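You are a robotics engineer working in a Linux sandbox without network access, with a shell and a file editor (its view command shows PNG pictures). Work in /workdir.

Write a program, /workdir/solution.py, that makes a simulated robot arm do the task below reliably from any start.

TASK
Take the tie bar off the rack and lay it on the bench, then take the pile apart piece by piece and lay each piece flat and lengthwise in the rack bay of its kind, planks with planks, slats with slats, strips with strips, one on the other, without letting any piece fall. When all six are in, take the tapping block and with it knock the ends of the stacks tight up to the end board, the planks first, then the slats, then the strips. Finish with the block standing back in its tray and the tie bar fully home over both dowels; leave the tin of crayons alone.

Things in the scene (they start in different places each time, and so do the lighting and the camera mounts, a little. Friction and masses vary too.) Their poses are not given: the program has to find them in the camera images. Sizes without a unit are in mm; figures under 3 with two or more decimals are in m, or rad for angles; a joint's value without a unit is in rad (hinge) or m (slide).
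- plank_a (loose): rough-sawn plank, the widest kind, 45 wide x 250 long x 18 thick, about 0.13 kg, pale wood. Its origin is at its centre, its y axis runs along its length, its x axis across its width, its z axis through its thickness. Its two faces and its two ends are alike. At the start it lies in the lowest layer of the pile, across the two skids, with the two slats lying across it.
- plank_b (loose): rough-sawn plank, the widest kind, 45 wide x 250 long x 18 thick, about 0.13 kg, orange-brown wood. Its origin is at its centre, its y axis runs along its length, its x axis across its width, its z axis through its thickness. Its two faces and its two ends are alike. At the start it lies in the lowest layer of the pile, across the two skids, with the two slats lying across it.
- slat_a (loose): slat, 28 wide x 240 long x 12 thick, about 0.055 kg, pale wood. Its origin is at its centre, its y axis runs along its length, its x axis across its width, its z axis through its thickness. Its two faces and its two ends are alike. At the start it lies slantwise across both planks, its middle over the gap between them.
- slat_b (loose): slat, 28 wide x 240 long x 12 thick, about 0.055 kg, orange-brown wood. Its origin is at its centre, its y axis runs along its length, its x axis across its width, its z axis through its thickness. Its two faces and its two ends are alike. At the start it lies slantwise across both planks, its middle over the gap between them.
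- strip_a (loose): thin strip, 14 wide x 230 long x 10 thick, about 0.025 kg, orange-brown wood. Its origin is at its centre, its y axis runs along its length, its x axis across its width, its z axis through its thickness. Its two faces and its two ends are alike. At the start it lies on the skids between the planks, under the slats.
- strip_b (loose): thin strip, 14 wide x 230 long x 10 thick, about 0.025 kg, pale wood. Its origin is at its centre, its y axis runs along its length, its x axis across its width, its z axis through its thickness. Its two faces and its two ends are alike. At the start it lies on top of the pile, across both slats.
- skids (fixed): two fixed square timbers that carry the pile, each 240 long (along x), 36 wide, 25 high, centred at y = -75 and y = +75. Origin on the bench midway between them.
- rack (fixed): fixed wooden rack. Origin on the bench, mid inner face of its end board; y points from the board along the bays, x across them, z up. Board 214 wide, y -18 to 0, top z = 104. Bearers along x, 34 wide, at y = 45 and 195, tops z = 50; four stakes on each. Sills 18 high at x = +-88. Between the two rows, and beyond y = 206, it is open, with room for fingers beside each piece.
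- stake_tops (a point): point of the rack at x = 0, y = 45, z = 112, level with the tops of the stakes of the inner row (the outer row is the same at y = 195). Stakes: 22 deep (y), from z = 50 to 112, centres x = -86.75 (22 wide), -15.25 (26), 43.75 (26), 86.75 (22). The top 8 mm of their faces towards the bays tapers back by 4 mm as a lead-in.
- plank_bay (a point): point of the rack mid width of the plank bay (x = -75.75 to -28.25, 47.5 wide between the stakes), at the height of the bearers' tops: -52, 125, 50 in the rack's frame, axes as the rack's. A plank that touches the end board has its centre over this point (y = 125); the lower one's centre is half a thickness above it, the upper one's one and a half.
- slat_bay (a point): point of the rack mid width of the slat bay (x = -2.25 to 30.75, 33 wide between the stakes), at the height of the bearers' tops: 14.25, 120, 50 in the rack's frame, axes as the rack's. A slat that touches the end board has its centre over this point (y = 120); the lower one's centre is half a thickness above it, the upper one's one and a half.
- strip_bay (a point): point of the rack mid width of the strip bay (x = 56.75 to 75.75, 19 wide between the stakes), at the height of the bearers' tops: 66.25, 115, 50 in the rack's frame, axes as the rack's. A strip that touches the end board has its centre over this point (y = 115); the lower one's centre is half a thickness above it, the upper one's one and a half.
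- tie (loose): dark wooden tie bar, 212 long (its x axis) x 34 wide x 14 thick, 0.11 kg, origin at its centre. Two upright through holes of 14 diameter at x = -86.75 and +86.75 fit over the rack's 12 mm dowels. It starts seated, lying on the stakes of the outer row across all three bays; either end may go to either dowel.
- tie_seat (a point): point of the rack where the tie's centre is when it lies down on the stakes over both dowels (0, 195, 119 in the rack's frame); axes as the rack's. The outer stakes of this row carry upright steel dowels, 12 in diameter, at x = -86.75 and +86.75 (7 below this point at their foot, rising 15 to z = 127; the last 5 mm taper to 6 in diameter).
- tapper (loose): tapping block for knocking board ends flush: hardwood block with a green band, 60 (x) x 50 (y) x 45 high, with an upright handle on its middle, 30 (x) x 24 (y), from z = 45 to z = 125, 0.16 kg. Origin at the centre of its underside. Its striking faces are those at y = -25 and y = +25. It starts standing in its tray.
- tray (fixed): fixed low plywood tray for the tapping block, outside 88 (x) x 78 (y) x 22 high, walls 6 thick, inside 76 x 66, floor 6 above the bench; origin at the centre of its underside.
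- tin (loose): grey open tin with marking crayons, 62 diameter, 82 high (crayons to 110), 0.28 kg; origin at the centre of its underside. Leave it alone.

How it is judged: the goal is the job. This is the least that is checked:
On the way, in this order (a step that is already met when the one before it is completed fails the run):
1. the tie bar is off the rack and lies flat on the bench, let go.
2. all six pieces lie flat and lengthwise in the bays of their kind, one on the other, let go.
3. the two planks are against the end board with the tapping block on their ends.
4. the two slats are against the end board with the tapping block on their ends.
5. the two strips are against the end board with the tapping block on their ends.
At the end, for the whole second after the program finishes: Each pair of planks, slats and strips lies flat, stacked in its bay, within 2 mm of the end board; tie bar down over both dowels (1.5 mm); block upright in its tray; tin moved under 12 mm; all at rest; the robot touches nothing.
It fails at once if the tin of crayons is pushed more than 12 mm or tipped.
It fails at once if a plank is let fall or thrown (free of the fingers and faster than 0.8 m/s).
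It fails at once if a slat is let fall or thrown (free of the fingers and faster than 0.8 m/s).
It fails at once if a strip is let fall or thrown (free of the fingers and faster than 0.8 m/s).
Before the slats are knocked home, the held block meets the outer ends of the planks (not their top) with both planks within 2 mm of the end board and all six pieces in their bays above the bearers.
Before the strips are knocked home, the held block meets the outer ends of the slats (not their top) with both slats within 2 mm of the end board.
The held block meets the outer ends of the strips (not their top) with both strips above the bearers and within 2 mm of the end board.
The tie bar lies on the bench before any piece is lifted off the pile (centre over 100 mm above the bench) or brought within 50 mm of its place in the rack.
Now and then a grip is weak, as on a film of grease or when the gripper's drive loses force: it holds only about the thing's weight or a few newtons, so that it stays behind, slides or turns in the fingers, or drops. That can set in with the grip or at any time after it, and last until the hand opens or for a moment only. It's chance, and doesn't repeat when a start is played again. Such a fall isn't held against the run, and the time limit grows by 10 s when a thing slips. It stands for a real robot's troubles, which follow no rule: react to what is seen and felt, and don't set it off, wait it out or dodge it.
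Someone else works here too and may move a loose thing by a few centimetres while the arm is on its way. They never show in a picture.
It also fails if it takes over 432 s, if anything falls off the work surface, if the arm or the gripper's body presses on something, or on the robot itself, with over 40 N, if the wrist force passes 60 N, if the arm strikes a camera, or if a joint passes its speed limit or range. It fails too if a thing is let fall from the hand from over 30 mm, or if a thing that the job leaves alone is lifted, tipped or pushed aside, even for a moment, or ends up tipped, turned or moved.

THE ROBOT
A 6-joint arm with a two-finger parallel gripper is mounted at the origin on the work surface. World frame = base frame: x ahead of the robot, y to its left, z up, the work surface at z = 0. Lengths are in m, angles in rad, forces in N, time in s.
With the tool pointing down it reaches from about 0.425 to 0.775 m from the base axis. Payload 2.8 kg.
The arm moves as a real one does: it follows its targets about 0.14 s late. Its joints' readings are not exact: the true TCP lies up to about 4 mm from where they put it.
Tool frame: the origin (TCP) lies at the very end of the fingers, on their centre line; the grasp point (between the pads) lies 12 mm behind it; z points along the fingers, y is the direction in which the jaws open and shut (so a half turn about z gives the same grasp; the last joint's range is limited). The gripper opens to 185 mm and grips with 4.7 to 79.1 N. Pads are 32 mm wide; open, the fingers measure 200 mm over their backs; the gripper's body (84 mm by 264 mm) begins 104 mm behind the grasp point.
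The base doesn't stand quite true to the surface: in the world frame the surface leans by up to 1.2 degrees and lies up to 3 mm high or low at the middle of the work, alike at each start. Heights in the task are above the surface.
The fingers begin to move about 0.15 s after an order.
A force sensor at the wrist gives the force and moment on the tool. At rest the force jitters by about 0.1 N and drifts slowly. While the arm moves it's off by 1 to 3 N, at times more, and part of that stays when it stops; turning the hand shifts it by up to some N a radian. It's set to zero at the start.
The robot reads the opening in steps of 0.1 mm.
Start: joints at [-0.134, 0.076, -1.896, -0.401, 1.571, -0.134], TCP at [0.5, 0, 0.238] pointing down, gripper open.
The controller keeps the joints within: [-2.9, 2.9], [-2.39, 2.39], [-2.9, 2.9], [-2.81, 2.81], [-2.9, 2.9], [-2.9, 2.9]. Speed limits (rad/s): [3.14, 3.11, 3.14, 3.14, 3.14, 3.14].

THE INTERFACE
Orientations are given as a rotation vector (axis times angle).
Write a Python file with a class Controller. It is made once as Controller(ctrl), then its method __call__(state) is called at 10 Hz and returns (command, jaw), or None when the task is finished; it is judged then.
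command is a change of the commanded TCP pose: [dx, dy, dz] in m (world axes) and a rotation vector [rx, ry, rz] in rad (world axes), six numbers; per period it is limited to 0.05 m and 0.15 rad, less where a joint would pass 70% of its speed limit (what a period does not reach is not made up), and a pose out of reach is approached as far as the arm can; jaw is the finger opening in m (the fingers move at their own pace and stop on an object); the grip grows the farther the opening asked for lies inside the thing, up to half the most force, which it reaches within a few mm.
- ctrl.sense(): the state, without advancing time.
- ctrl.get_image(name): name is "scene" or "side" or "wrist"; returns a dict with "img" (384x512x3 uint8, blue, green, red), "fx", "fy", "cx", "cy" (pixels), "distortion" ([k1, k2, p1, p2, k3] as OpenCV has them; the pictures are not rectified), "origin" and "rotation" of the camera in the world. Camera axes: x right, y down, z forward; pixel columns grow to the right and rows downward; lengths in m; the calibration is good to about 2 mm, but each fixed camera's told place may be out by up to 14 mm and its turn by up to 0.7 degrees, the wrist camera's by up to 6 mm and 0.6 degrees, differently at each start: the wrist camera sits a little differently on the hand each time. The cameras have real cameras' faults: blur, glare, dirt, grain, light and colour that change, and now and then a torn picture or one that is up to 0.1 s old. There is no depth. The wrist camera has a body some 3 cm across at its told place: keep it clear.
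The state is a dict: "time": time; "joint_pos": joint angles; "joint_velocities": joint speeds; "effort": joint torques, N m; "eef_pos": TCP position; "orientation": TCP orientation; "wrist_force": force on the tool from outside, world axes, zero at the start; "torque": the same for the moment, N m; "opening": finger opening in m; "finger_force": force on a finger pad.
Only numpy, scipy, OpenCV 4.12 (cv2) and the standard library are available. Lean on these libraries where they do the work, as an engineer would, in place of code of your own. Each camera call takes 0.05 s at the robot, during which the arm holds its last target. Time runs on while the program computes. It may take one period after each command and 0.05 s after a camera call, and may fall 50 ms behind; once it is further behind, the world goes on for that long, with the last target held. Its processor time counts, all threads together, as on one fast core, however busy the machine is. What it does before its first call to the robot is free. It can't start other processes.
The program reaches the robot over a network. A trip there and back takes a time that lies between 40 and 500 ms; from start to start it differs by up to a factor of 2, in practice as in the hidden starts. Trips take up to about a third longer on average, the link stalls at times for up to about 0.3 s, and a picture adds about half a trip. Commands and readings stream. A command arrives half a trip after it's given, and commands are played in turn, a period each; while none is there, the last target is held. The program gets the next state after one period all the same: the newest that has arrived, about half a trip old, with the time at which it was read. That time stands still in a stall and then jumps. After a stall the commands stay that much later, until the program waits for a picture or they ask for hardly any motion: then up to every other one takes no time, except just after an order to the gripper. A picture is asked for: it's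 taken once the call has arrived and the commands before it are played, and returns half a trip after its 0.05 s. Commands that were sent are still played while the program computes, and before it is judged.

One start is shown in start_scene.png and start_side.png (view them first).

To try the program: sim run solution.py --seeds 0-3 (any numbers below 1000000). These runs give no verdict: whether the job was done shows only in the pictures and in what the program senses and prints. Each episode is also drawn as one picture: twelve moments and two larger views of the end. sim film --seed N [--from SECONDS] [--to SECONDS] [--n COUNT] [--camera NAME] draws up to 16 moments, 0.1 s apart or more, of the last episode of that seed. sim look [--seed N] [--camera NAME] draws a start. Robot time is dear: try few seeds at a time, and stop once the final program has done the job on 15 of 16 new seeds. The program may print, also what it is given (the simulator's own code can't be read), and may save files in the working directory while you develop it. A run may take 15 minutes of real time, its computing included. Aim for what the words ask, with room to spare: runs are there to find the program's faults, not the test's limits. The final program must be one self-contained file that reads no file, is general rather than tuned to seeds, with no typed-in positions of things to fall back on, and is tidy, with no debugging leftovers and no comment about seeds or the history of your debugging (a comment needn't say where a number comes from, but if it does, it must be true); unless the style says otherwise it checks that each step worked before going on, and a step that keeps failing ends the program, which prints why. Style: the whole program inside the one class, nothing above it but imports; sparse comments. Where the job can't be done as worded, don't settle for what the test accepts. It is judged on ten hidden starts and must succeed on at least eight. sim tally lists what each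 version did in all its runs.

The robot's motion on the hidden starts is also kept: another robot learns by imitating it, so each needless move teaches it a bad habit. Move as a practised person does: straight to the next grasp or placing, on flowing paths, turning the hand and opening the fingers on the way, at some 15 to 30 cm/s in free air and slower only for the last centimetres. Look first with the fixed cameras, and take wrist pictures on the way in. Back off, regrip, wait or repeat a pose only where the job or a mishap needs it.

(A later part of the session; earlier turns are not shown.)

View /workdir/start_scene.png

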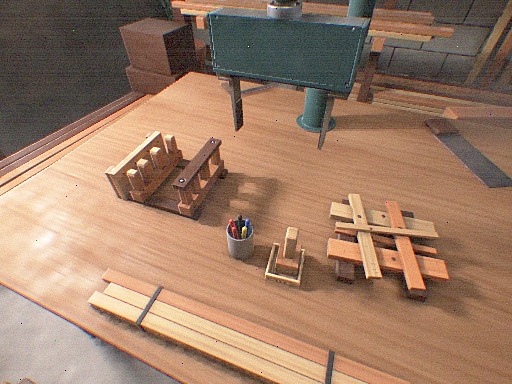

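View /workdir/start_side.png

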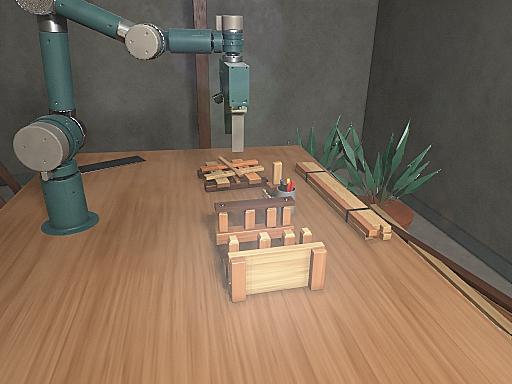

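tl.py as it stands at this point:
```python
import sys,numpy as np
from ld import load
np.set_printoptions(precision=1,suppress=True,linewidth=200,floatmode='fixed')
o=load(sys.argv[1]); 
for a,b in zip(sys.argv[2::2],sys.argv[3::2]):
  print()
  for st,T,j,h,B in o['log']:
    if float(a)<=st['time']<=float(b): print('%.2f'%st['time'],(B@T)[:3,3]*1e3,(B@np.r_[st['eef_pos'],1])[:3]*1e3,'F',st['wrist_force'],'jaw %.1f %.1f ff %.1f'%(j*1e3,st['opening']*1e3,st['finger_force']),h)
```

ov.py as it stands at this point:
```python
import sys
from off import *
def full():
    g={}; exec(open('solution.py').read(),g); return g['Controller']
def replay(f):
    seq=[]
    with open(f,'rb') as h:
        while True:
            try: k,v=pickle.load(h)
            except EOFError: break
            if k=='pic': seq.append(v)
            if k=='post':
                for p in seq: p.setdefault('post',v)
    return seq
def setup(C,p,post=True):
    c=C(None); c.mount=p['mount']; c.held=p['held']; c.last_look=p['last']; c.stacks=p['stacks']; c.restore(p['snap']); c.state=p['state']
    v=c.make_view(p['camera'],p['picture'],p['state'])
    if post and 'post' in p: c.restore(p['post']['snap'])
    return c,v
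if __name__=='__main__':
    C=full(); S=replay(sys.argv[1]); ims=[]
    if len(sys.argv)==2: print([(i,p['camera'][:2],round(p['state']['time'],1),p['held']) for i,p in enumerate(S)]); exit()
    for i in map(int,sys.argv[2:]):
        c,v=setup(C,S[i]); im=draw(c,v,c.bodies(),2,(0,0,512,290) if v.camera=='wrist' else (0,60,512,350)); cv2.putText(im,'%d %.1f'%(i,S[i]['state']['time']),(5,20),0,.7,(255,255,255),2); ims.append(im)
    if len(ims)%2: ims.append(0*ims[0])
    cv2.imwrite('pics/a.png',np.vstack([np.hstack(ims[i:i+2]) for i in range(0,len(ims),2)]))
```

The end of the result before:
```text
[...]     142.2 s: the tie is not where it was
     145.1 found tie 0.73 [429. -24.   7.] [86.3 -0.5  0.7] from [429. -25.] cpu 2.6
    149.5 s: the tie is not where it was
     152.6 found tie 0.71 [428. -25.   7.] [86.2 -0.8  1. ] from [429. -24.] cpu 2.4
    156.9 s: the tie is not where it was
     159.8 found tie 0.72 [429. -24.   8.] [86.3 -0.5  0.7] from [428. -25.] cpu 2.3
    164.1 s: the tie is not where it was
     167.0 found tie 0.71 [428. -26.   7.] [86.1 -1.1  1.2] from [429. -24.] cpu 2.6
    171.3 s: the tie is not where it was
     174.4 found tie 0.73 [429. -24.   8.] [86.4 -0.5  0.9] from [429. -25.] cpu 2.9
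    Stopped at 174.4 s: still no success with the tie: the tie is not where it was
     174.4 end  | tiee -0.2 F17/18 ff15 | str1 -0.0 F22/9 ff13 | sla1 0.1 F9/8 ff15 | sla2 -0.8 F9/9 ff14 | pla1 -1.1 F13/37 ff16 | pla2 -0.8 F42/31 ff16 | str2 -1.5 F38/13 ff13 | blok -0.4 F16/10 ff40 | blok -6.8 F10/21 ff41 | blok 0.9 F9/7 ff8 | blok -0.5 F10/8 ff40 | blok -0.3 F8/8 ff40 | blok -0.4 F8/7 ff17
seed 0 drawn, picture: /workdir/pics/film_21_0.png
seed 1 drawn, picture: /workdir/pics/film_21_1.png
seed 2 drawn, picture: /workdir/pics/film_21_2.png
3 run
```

```bash
cd /workdir; python3 tl.py d/run_9943_1380.pkl 23 25.2 42 44.3 52 54; python3 tl.py d/run_9641_1704.pkl 59.5 62.5; python3 ov.py d/run_9943_1380.pkl;  python3 ov.py d/run_9641_1704.pkl; python3 ov.py d/run_9818_1609.pkl
```

View /workdir/pics/film_21_0.png

```text

23.11 [ 607.6 -302.2   93.3] [ 607.2 -301.9  125.8] F [ 0.6 -1.7 -0.5] jaw 13.5 13.8 ff 12.8 strip 1
23.20 [ 607.6 -302.2   85.8] [ 607.0 -301.8  119.9] F [ 0.5 -2.0 -0.5] jaw 13.5 13.8 ff 12.8 strip 1
23.30 [ 607.6 -302.2   78.2] [ 607.5 -302.2  116.2] F [ 1.5 -2.3  0.5] jaw 13.5 13.8 ff 12.8 strip 1
23.38 [ 607.6 -302.2   70.7] [ 607.7 -302.3  113.6] F [ 1.7 -2.2  0.1] jaw 13.5 13.8 ff 12.8 strip 1
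23.48 [ 607.6 -302.2   63.5] [ 607.8 -302.3  109.4] F [ 1.5 -2.8 -0.1] jaw 13.5 13.8 ff 12.8 strip 1
23.54 [ 607.6 -302.2   58.8] [ 607.8 -302.3  106.3] F [ 2.1 -1.7 -0.1] jaw 13.5 13.8 ff 12.8 strip 1
23.64 [ 607.6 -302.2   55.4] [ 607.9 -302.3  100.4] F [ 1.2 -1.8 -0.4] jaw 13.5 13.8 ff 12.8 strip 1
23.79 [ 607.6 -302.2   53.5] [ 607.6 -302.2   90.8] F [ 2.3 -1.7  0.6] jaw 13.5 13.8 ff 12.8 strip 1
23.91 [ 607.6 -302.2   52.9] [ 607.8 -302.3   82.8] F [ 2.1 -3.0 -0.0] jaw 13.5 13.8 ff 12.8 strip 1
23.98 [ 607.6 -302.2   52.2] [ 607.6 -302.3   77.7] F [ 2.4 -3.3 -0.1] jaw 13.5 13.8 ff 12.8 strip 1
24.06 [ 607.6 -302.2   51.5] [ 607.5 -302.2   71.3] F [ 1.0 -1.8 -1.0] jaw 13.5 13.8 ff 12.8 strip 1
24.06 [ 607.6 -302.2   51.5] [ 607.5 -302.2   71.3] F [ 1.0 -1.8 -1.0] jaw 13.5 13.8 ff 12.8 strip 1
24.31 [ 607.6 -302.2   51.5] [ 607.4 -302.2   57.2] F [ 1.9 -2.7 -0.3] jaw 13.5 13.8 ff 12.8 strip 1
24.41 [ 607.6 -302.2   55.4] [ 608.3 -302.7   55.9] F [ 0.1 -0.7  8.2] jaw 13.5 13.8 ff 12.8 strip 1
24.44 [ 607.6 -302.2   55.4] [ 608.6 -302.9   55.9] F [-0.5 -0.8  8.9] jaw 26.0 13.8 ff 12.8 None
24.50 [ 607.6 -302.2   55.4] [ 608.9 -303.0   55.9] F [-0.1 -0.8  8.6] jaw 26.0 13.8 ff 12.8 None
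24.60 [ 607.6 -302.2   55.4] [ 609.1 -303.2   55.9] F [-0.1 -0.4  9.2] jaw 26.0 13.8 ff 12.8 None
24.77 [ 607.6 -302.2   58.8] [ 609.5 -303.4   55.8] F [-7.8  3.9 19.6] jaw 26.0 13.8 ff 13.0 None
24.88 [ 607.2 -302.0   59.9] [ 609.5 -303.4   55.8] F [-12.7   6.7  26.0] jaw 26.0 13.8 ff 13.2 None
24.99 [ 606.7 -301.8   60.9] [ 609.5 -303.4   55.8] F [-13.1   6.5  26.2] jaw 26.0 13.8 ff 13.1 None
25.10 [ 606.7 -301.8   60.9] [ 609.5 -303.4   55.8] F [-7.7  3.4 20.7] jaw 26.0 13.8 ff 12.8 None
25.20 [ 606.7 -301.8   60.9] [ 608.6 -302.9   54.9] F [ 1.9 -2.3  1.2] jaw 26.0 20.2 ff 0.0 None

42.02 [ 557.2 -293.2  119.6] [ 557.2 -293.2  145.0] F [ 1.7 -2.2 -0.6] jaw 27.6 27.7 ff 39.5 slat 1
42.13 [ 557.2 -293.2  115.3] [ 557.2 -293.2  145.0] F [ 1.7 -2.4 -0.5] jaw 27.6 27.7 ff 39.5 slat 1
42.20 [ 557.2 -293.2  111.1] [ 557.3 -293.3  144.9] F [ 1.8 -1.9 -0.3] jaw 27.6 27.7 ff 39.5 slat 1
42.22 [ 557.2 -293.2  106.8] [ 557.3 -293.3  144.9] F [ 2.1 -1.9  0.1] jaw 27.6 27.7 ff 39.5 slat 1
42.32 [ 557.2 -293.2  100.9] [ 557.8 -293.5  142.7] F [ 1.9 -2.9  0.7] jaw 27.6 27.8 ff 19.9 slat 1
42.52 [ 557.2 -293.2   93.4] [ 557.0 -292.7  126.5] F [ 1.3 -3.3 -1.2] jaw 27.6 27.9 ff 13.8 slat 1
42.62 [ 557.2 -293.2   85.9] [ 556.9 -292.5  120.9] F [ 1.8 -2.5 -0.5] jaw 27.6 27.9 ff 13.8 slat 1
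42.70 [ 557.2 -293.2   78.3] [ 557.3 -292.7  118.1] F [ 2.0 -2.2 -0.2] jaw 27.6 27.9 ff 13.8 slat 1
42.80 [ 557.2 -293.2   70.8] [ 557.4 -293.0  114.4] F [ 2.1 -2.3 -0.2] jaw 27.6 27.9 ff 13.8 slat 1
42.88 [ 557.2 -293.2   63.6] [ 557.4 -293.1  110.9] F [ 1.6 -1.8 -0.8] jaw 27.6 27.9 ff 13.8 slat 1
43.00 [ 557.2 -293.2   58.8] [ 557.5 -293.1  105.5] F [ 2.0 -2.1  0.3] jaw 27.6 27.9 ff 13.8 slat 1
43.10 [ 557.2 -293.2   55.5] [ 557.6 -293.1   99.3] F [ 1.8 -2.4  0.1] jaw 27.6 27.9 ff 13.8 slat 1
43.19 [ 557.2 -293.2   53.6] [ 557.5 -292.9   92.3] F [ 1.8 -1.9  0.0] jaw 27.6 27.9 ff 13.8 slat 1
43.31 [ 557.2 -293.2   52.9] [ 557.3 -292.8   83.2] F [ 1.6 -4.1  0.3] jaw 27.6 27.9 ff 13.8 slat 1
43.41 [ 557.2 -293.2   52.3] [ 557.2 -293.0   75.7] F [ 1.4 -2.5 -0.7] jaw 27.6 27.9 ff 13.8 slat 1
43.53 [ 557.2 -293.2   51.6] [ 557.1 -293.1   66.6] F [ 1.2 -2.3 -0.4] jaw 27.6 27.9 ff 13.8 slat 1
43.63 [ 557.2 -293.2   51.6] [ 557.0 -293.0   60.6] F [ 2.1 -2.6 -0.8] jaw 27.6 27.9 ff 13.8 slat 1
43.73 [ 557.2 -293.2   51.6] [ 557.1 -293.1   56.9] F [ 0.9 -1.3  1.4] jaw 27.6 27.9 ff 13.8 slat 1
43.83 [ 557.2 -293.2   55.8] [ 558.3 -293.9   56.3] F [-0.4 -0.3 11.1] jaw 27.6 27.9 ff 13.9 slat 1
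43.88 [ 557.2 -293.2   55.8] [ 558.6 -294.2   56.3] F [-5.4  2.4 17.6] jaw 40.0 27.9 ff 14.2 None
44.03 [ 556.8 -293.0   57.5] [ 558.7 -294.3   56.0] F [-14.2   7.5  27.0] jaw 40.0 27.9 ff 14.5 None
44.13 [ 556.2 -292.8   59.7] [ 558.7 -294.6   55.5] F [-10.0   4.3  21.2] jaw 40.0 27.9 ff 14.3 None
44.22 [ 555.8 -292.7   61.0] [ 558.7 -294.7   55.3] F [-11.4   4.6  23.2] jaw 40.0 27.9 ff 14.4 None

52.30 [ 587.7 -312.5  103.9] [ 588.0 -313.0  117.2] F [ 1.5 -2.6  0.1] jaw 46.0 46.0 ff 0.0 None
52.40 [ 587.5 -312.0   88.3] [ 588.0 -313.0  117.1] F [ 1.5 -2.4  0.0] jaw 46.0 46.0 ff 0.0 None
52.48 [ 587.5 -312.2   75.8] [ 588.0 -313.0  117.1] F [ 1.4 -2.4  0.2] jaw 46.0 46.0 ff 0.0 None
52.56 [ 587.5 -312.5   68.1] [ 588.0 -313.0  117.1] F [ 1.6 -2.5  0.1] jaw 46.0 46.0 ff 0.0 None
52.70 [ 587.6 -312.6   62.8] [ 588.2 -313.1  116.8] F [ 1.7 -2.3  0.4] jaw 46.0 46.0 ff 0.0 None
52.81 [ 587.6 -312.8   59.3] [ 588.6 -313.4  113.3] F [ 1.9 -2.4  1.3] jaw 46.0 46.0 ff 0.0 None
52.91 [ 587.6 -312.8   57.3] [ 588.5 -313.2  103.8] F [ 1.7 -3.6  1.6] jaw 46.0 46.0 ff 0.0 None
53.01 [ 587.6 -312.8   57.3] [ 587.1 -312.1   90.5] F [ 1.0 -2.3  0.1] jaw 22.0 46.0 ff 0.0 None
53.11 [ 587.6 -312.8   57.3] [ 586.8 -311.7   79.9] F [ 0.9 -2.3 -0.3] jaw 22.0 46.0 ff 0.0 None
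53.21 [ 587.6 -312.8   57.3] [ 587.1 -311.8   73.7] F [ 2.2 -2.7  0.6] jaw 22.0 46.0 ff 0.0 None

59.53 [ 476.1 -281.9  129.8] [ 476.6 -282.3  143.5] F [-0.9 -0.0 -1.3] jaw 44.5 44.7 ff 39.5 plank 1
59.63 [ 476.0 -281.8  122.8] [ 476.5 -282.3  143.4] F [-0.7 -0.2 -1.4] jaw 44.5 44.7 ff 39.5 plank 1
59.71 [ 475.9 -281.7  118.4] [ 476.5 -282.3  143.4] F [-0.8 -0.2 -1.4] jaw 44.5 44.7 ff 39.5 plank 1
59.82 [ 475.9 -281.7  113.9] [ 476.5 -282.3  143.3] F [-0.7 -0.3 -1.5] jaw 44.5 44.7 ff 39.5 plank 1
59.92 [ 475.9 -281.7  109.4] [ 476.7 -282.4  142.8] F [-0.6 -0.5 -0.8] jaw 44.5 44.7 ff 39.5 plank 1
60.03 [ 475.9 -281.7  104.6] [ 476.5 -282.6  139.8] F [-0.4 -0.1 -1.1] jaw 44.5 44.9 ff 16.0 plank 1
60.16 [ 475.9 -281.7   96.8] [ 475.8 -282.7  131.7] F [-0.9  0.4 -1.5] jaw 44.5 44.9 ff 15.8 plank 1
60.24 [ 475.9 -281.7   88.8] [ 475.2 -282.5  125.7] F [-1.3 -0.3 -1.5] jaw 44.5 44.9 ff 15.8 plank 1
60.34 [ 475.9 -281.7   80.9] [ 474.9 -282.5  120.0] F [-1.2 -0.2 -1.3] jaw 44.5 44.9 ff 15.8 plank 1
60.42 [ 475.9 -281.7   72.9] [ 475.1 -282.7  116.5] F [-0.4 -0.0 -0.5] jaw 44.5 44.9 ff 15.8 plank 1
60.56 [ 475.9 -281.7   65.1] [ 475.4 -282.8  111.0] F [-0.7 -0.1 -1.2] jaw 44.5 44.9 ff 15.8 plank 1
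60.64 [ 475.9 -281.7   59.8] [ 475.5 -282.8  107.1] F [ 0.1 -0.1 -0.3] jaw 44.5 44.9 ff 15.8 plank 1
60.74 [ 475.9 -281.7   56.2] [ 476.0 -282.5  101.0] F [-0.8 -0.2 -1.1] jaw 44.5 44.9 ff 15.8 plank 1
60.82 [ 475.9 -281.7   54.2] [ 475.9 -282.2   95.0] F [-0.0 -1.1 -0.4] jaw 44.5 44.9 ff 15.8 plank 1
60.94 [ 475.9 -281.7   53.5] [ 475.8 -281.8   84.7] F [-1.3 -0.0 -1.0] jaw 44.5 44.9 ff 15.8 plank 1
61.04 [ 475.9 -281.7   52.8] [ 475.9 -281.7   76.8] F [-0.9  0.0 -1.8] jaw 44.5 44.9 ff 15.8 plank 1
61.15 [ 475.9 -281.7   52.2] [ 475.9 -281.5   68.4] F [ 0.4 -0.4 -2.2] jaw 44.5 44.9 ff 15.8 plank 1
61.23 [ 475.9 -281.7   52.2] [ 475.7 -281.3   62.8] F [-0.7  0.5 -1.5] jaw 44.5 44.9 ff 15.8 plank 1
61.33 [ 475.9 -281.7   52.2] [ 475.8 -281.3   58.1] F [-1.1 -0.1 -2.0] jaw 44.5 44.9 ff 15.8 plank 1
61.40 [ 475.9 -281.7   52.2] [ 475.9 -281.3   56.2] F [-1.8 -0.2 -1.9] jaw 44.5 44.9 ff 15.8 plank 1
61.55 [ 475.9 -281.7   54.8] [ 476.8 -282.0   55.3] F [-14.2  10.6  24.9] jaw 44.5 44.9 ff 16.2 plank 1
61.65 [ 475.9 -281.7   54.8] [ 476.8 -282.1   55.2] F [-17.5  12.9  29.2] jaw 57.0 44.9 ff 16.3 None
61.75 [ 475.3 -281.3   56.5] [ 476.8 -282.3   55.0] F [-20.2  14.6  33.1] jaw 57.0 44.9 ff 16.5 None
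61.83 [ 474.5 -280.6   58.7] [ 476.8 -282.4   54.9] F [-18.9  12.6  30.9] jaw 57.0 44.9 ff 16.4 None
61.90 [ 474.0 -280.3   60.0] [ 476.8 -282.4   54.9] F [-21.1  15.0  34.7] jaw 57.0 44.9 ff 16.4 None
61.98 [ 474.0 -280.3   60.0] [ 476.8 -282.4   54.9] F [-19.0  12.9  29.4] jaw 57.0 44.9 ff 15.8 None
62.15 [ 474.0 -280.3   60.0] [ 476.8 -282.4   54.9] F [-18.4  12.1  29.5] jaw 57.0 44.9 ff 16.3 None
62.23 [ 474.0 -280.3   60.0] [ 476.7 -282.3   54.7] F [ 2.2 -1.3 -0.0] jaw 57.0 45.7 ff 0.0 None
62.36 [ 474.0 -280.3   60.0] [ 476.0 -281.8   54.6] F [-0.4 -0.2 -0.5] jaw 57.0 55.9 ff 0.0 None
62.46 [ 474.0 -280.3   60.0] [ 475.2 -281.2   56.7] F [-0.6  0.1 -0.2] jaw 57.0 56.9 ff 0.0 None
[(0, 'wr', 0.5, None), (1, 'sc', 1.2, None), (2, 'wr', 5.6, None), (3, 'wr', 11.0, 'tie'), (4, 'wr', 16.4, None), (5, 'wr', 22.1, 'strip 1'), (6, 'wr', 29.9, None), (7, 'sc', 30.8, None), (8, 'wr', 36.0, None), (9, 'wr', 41.6, 'slat 1'), (10, 'wr', 47.2, None), (11, 'sc', 47.9, None), (12, 'wr', 52.1, None)]
[(0, 'wr', 0.4, None), (1, 'sc', 1.0, None), (2, 'wr', 5.5, None), (3, 'wr', 10.9, 'tie'), (4, 'wr', 15.9, None), (5, 'wr', 21.6, 'strip 1'), (6, 'wr', 28.5, None), (7, 'wr', 34.1, 'slat 1'), (8, 'wr', 41.0, None), (9, 'wr', 46.9, 'slat 2'), (10, 'wr', 53.5, None), (11, 'wr', 59.3, 'plank 1'), (12, 'wr', 65.0, None), (13, 'sc', 65.6, None), (14, 'wr', 70.7, None), (15, 'wr', 76.3, 'plank 2'), (16, 'wr', 81.7, None), (17, 'sc', 82.3, None), (18, 'wr', 87.3, None), (19, 'wr', 93.0, 'strip 2'), (20, 'wr', 98.9, None), (21, 'wr', 103.9, 'block'), (22, 'wr', 104.7, 'block'), (23, 'wr', 107.2, 'block'), (24, 'wr', 110.5, 'block'), (25, 'wr', 115.3, None), (26, 'wr', 119.5, 'block'), (27, 'wr', 122.0, 'block'), (28, 'wr', 125.0, 'block'), (29, 'wr', 128.1, 'block'), (30, 'wr', 133.7, None), (31, 'wr', 134.7, None), (32, 'wr', 137.3, None), (33, 'sc', 137.9, None), (34, 'wr', 141.4, None), (35, 'wr', 142.2, None), (36, 'wr', 144.6, None), (37, 'sc', 145.1, None), (38, 'wr', 148.7, None), (39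, 'wr', 149.5, None), (40, 'wr', 151.9, None), (41, 'sc', 152.6, None), (42, 'wr', 156.1, None), (43, 'wr', 156.9, None), (44, 'wr', 159.2, None), (45, 'sc', 159.8, None), (46, 'wr', 163.3, None), (47, 'wr', 164.1, None), (48, 'wr', 166.4, None), (49, 'sc', 167.0, None), (50, 'wr', 170.5, None), (51, 'wr', 171.3, None), (52, 'wr', 173.7, None), (53, 'sc', 174.4, None)]
[(0, 'wr', 0.3, None), (1, 'sc', 0.7, None), (2, 'wr', 4.5, None), (3, 'wr', 9.9, 'tie'), (4, 'wr', 14.8, None), (5, 'sc', 15.2, None), (6, 'wr', 18.9, None), (7, 'wr', 23.5, 'tie'), (8, 'wr', 28.2, None), (9, 'wr', 33.4, 'strip 1'), (10, 'wr', 40.1, None), (11, 'wr', 45.5, 'slat 1'), (12, 'wr', 51.9, None), (13, 'wr', 57.0, 'slat 2'), (14, 'wr', 63.1, None), (15, 'wr', 68.4, 'plank 1'), (16, 'wr', 75.3, None), (17, 'wr', 80.6, 'plank 2'), (18, 'wr', 85.8, None), (19, 'sc', 86.3, None), (20, 'wr', 91.0, None), (21, 'wr', 96.2, 'strip 2'), (22, 'wr', 101.5, None), (23, 'wr', 106.4, 'block'), (24, 'wr', 110.8, None), (25, 'wr', 114.5, 'block'), (26, 'wr', 116.5, 'block'), (27, 'wr', 119.1, 'block'), (28, 'wr', 121.7, 'block'), (29, 'wr', 124.5, 'block'), (30, 'wr', 129.8, None), (31, 'wr', 134.6, 'tie'), (32, 'wr', 138.0, None)]
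```

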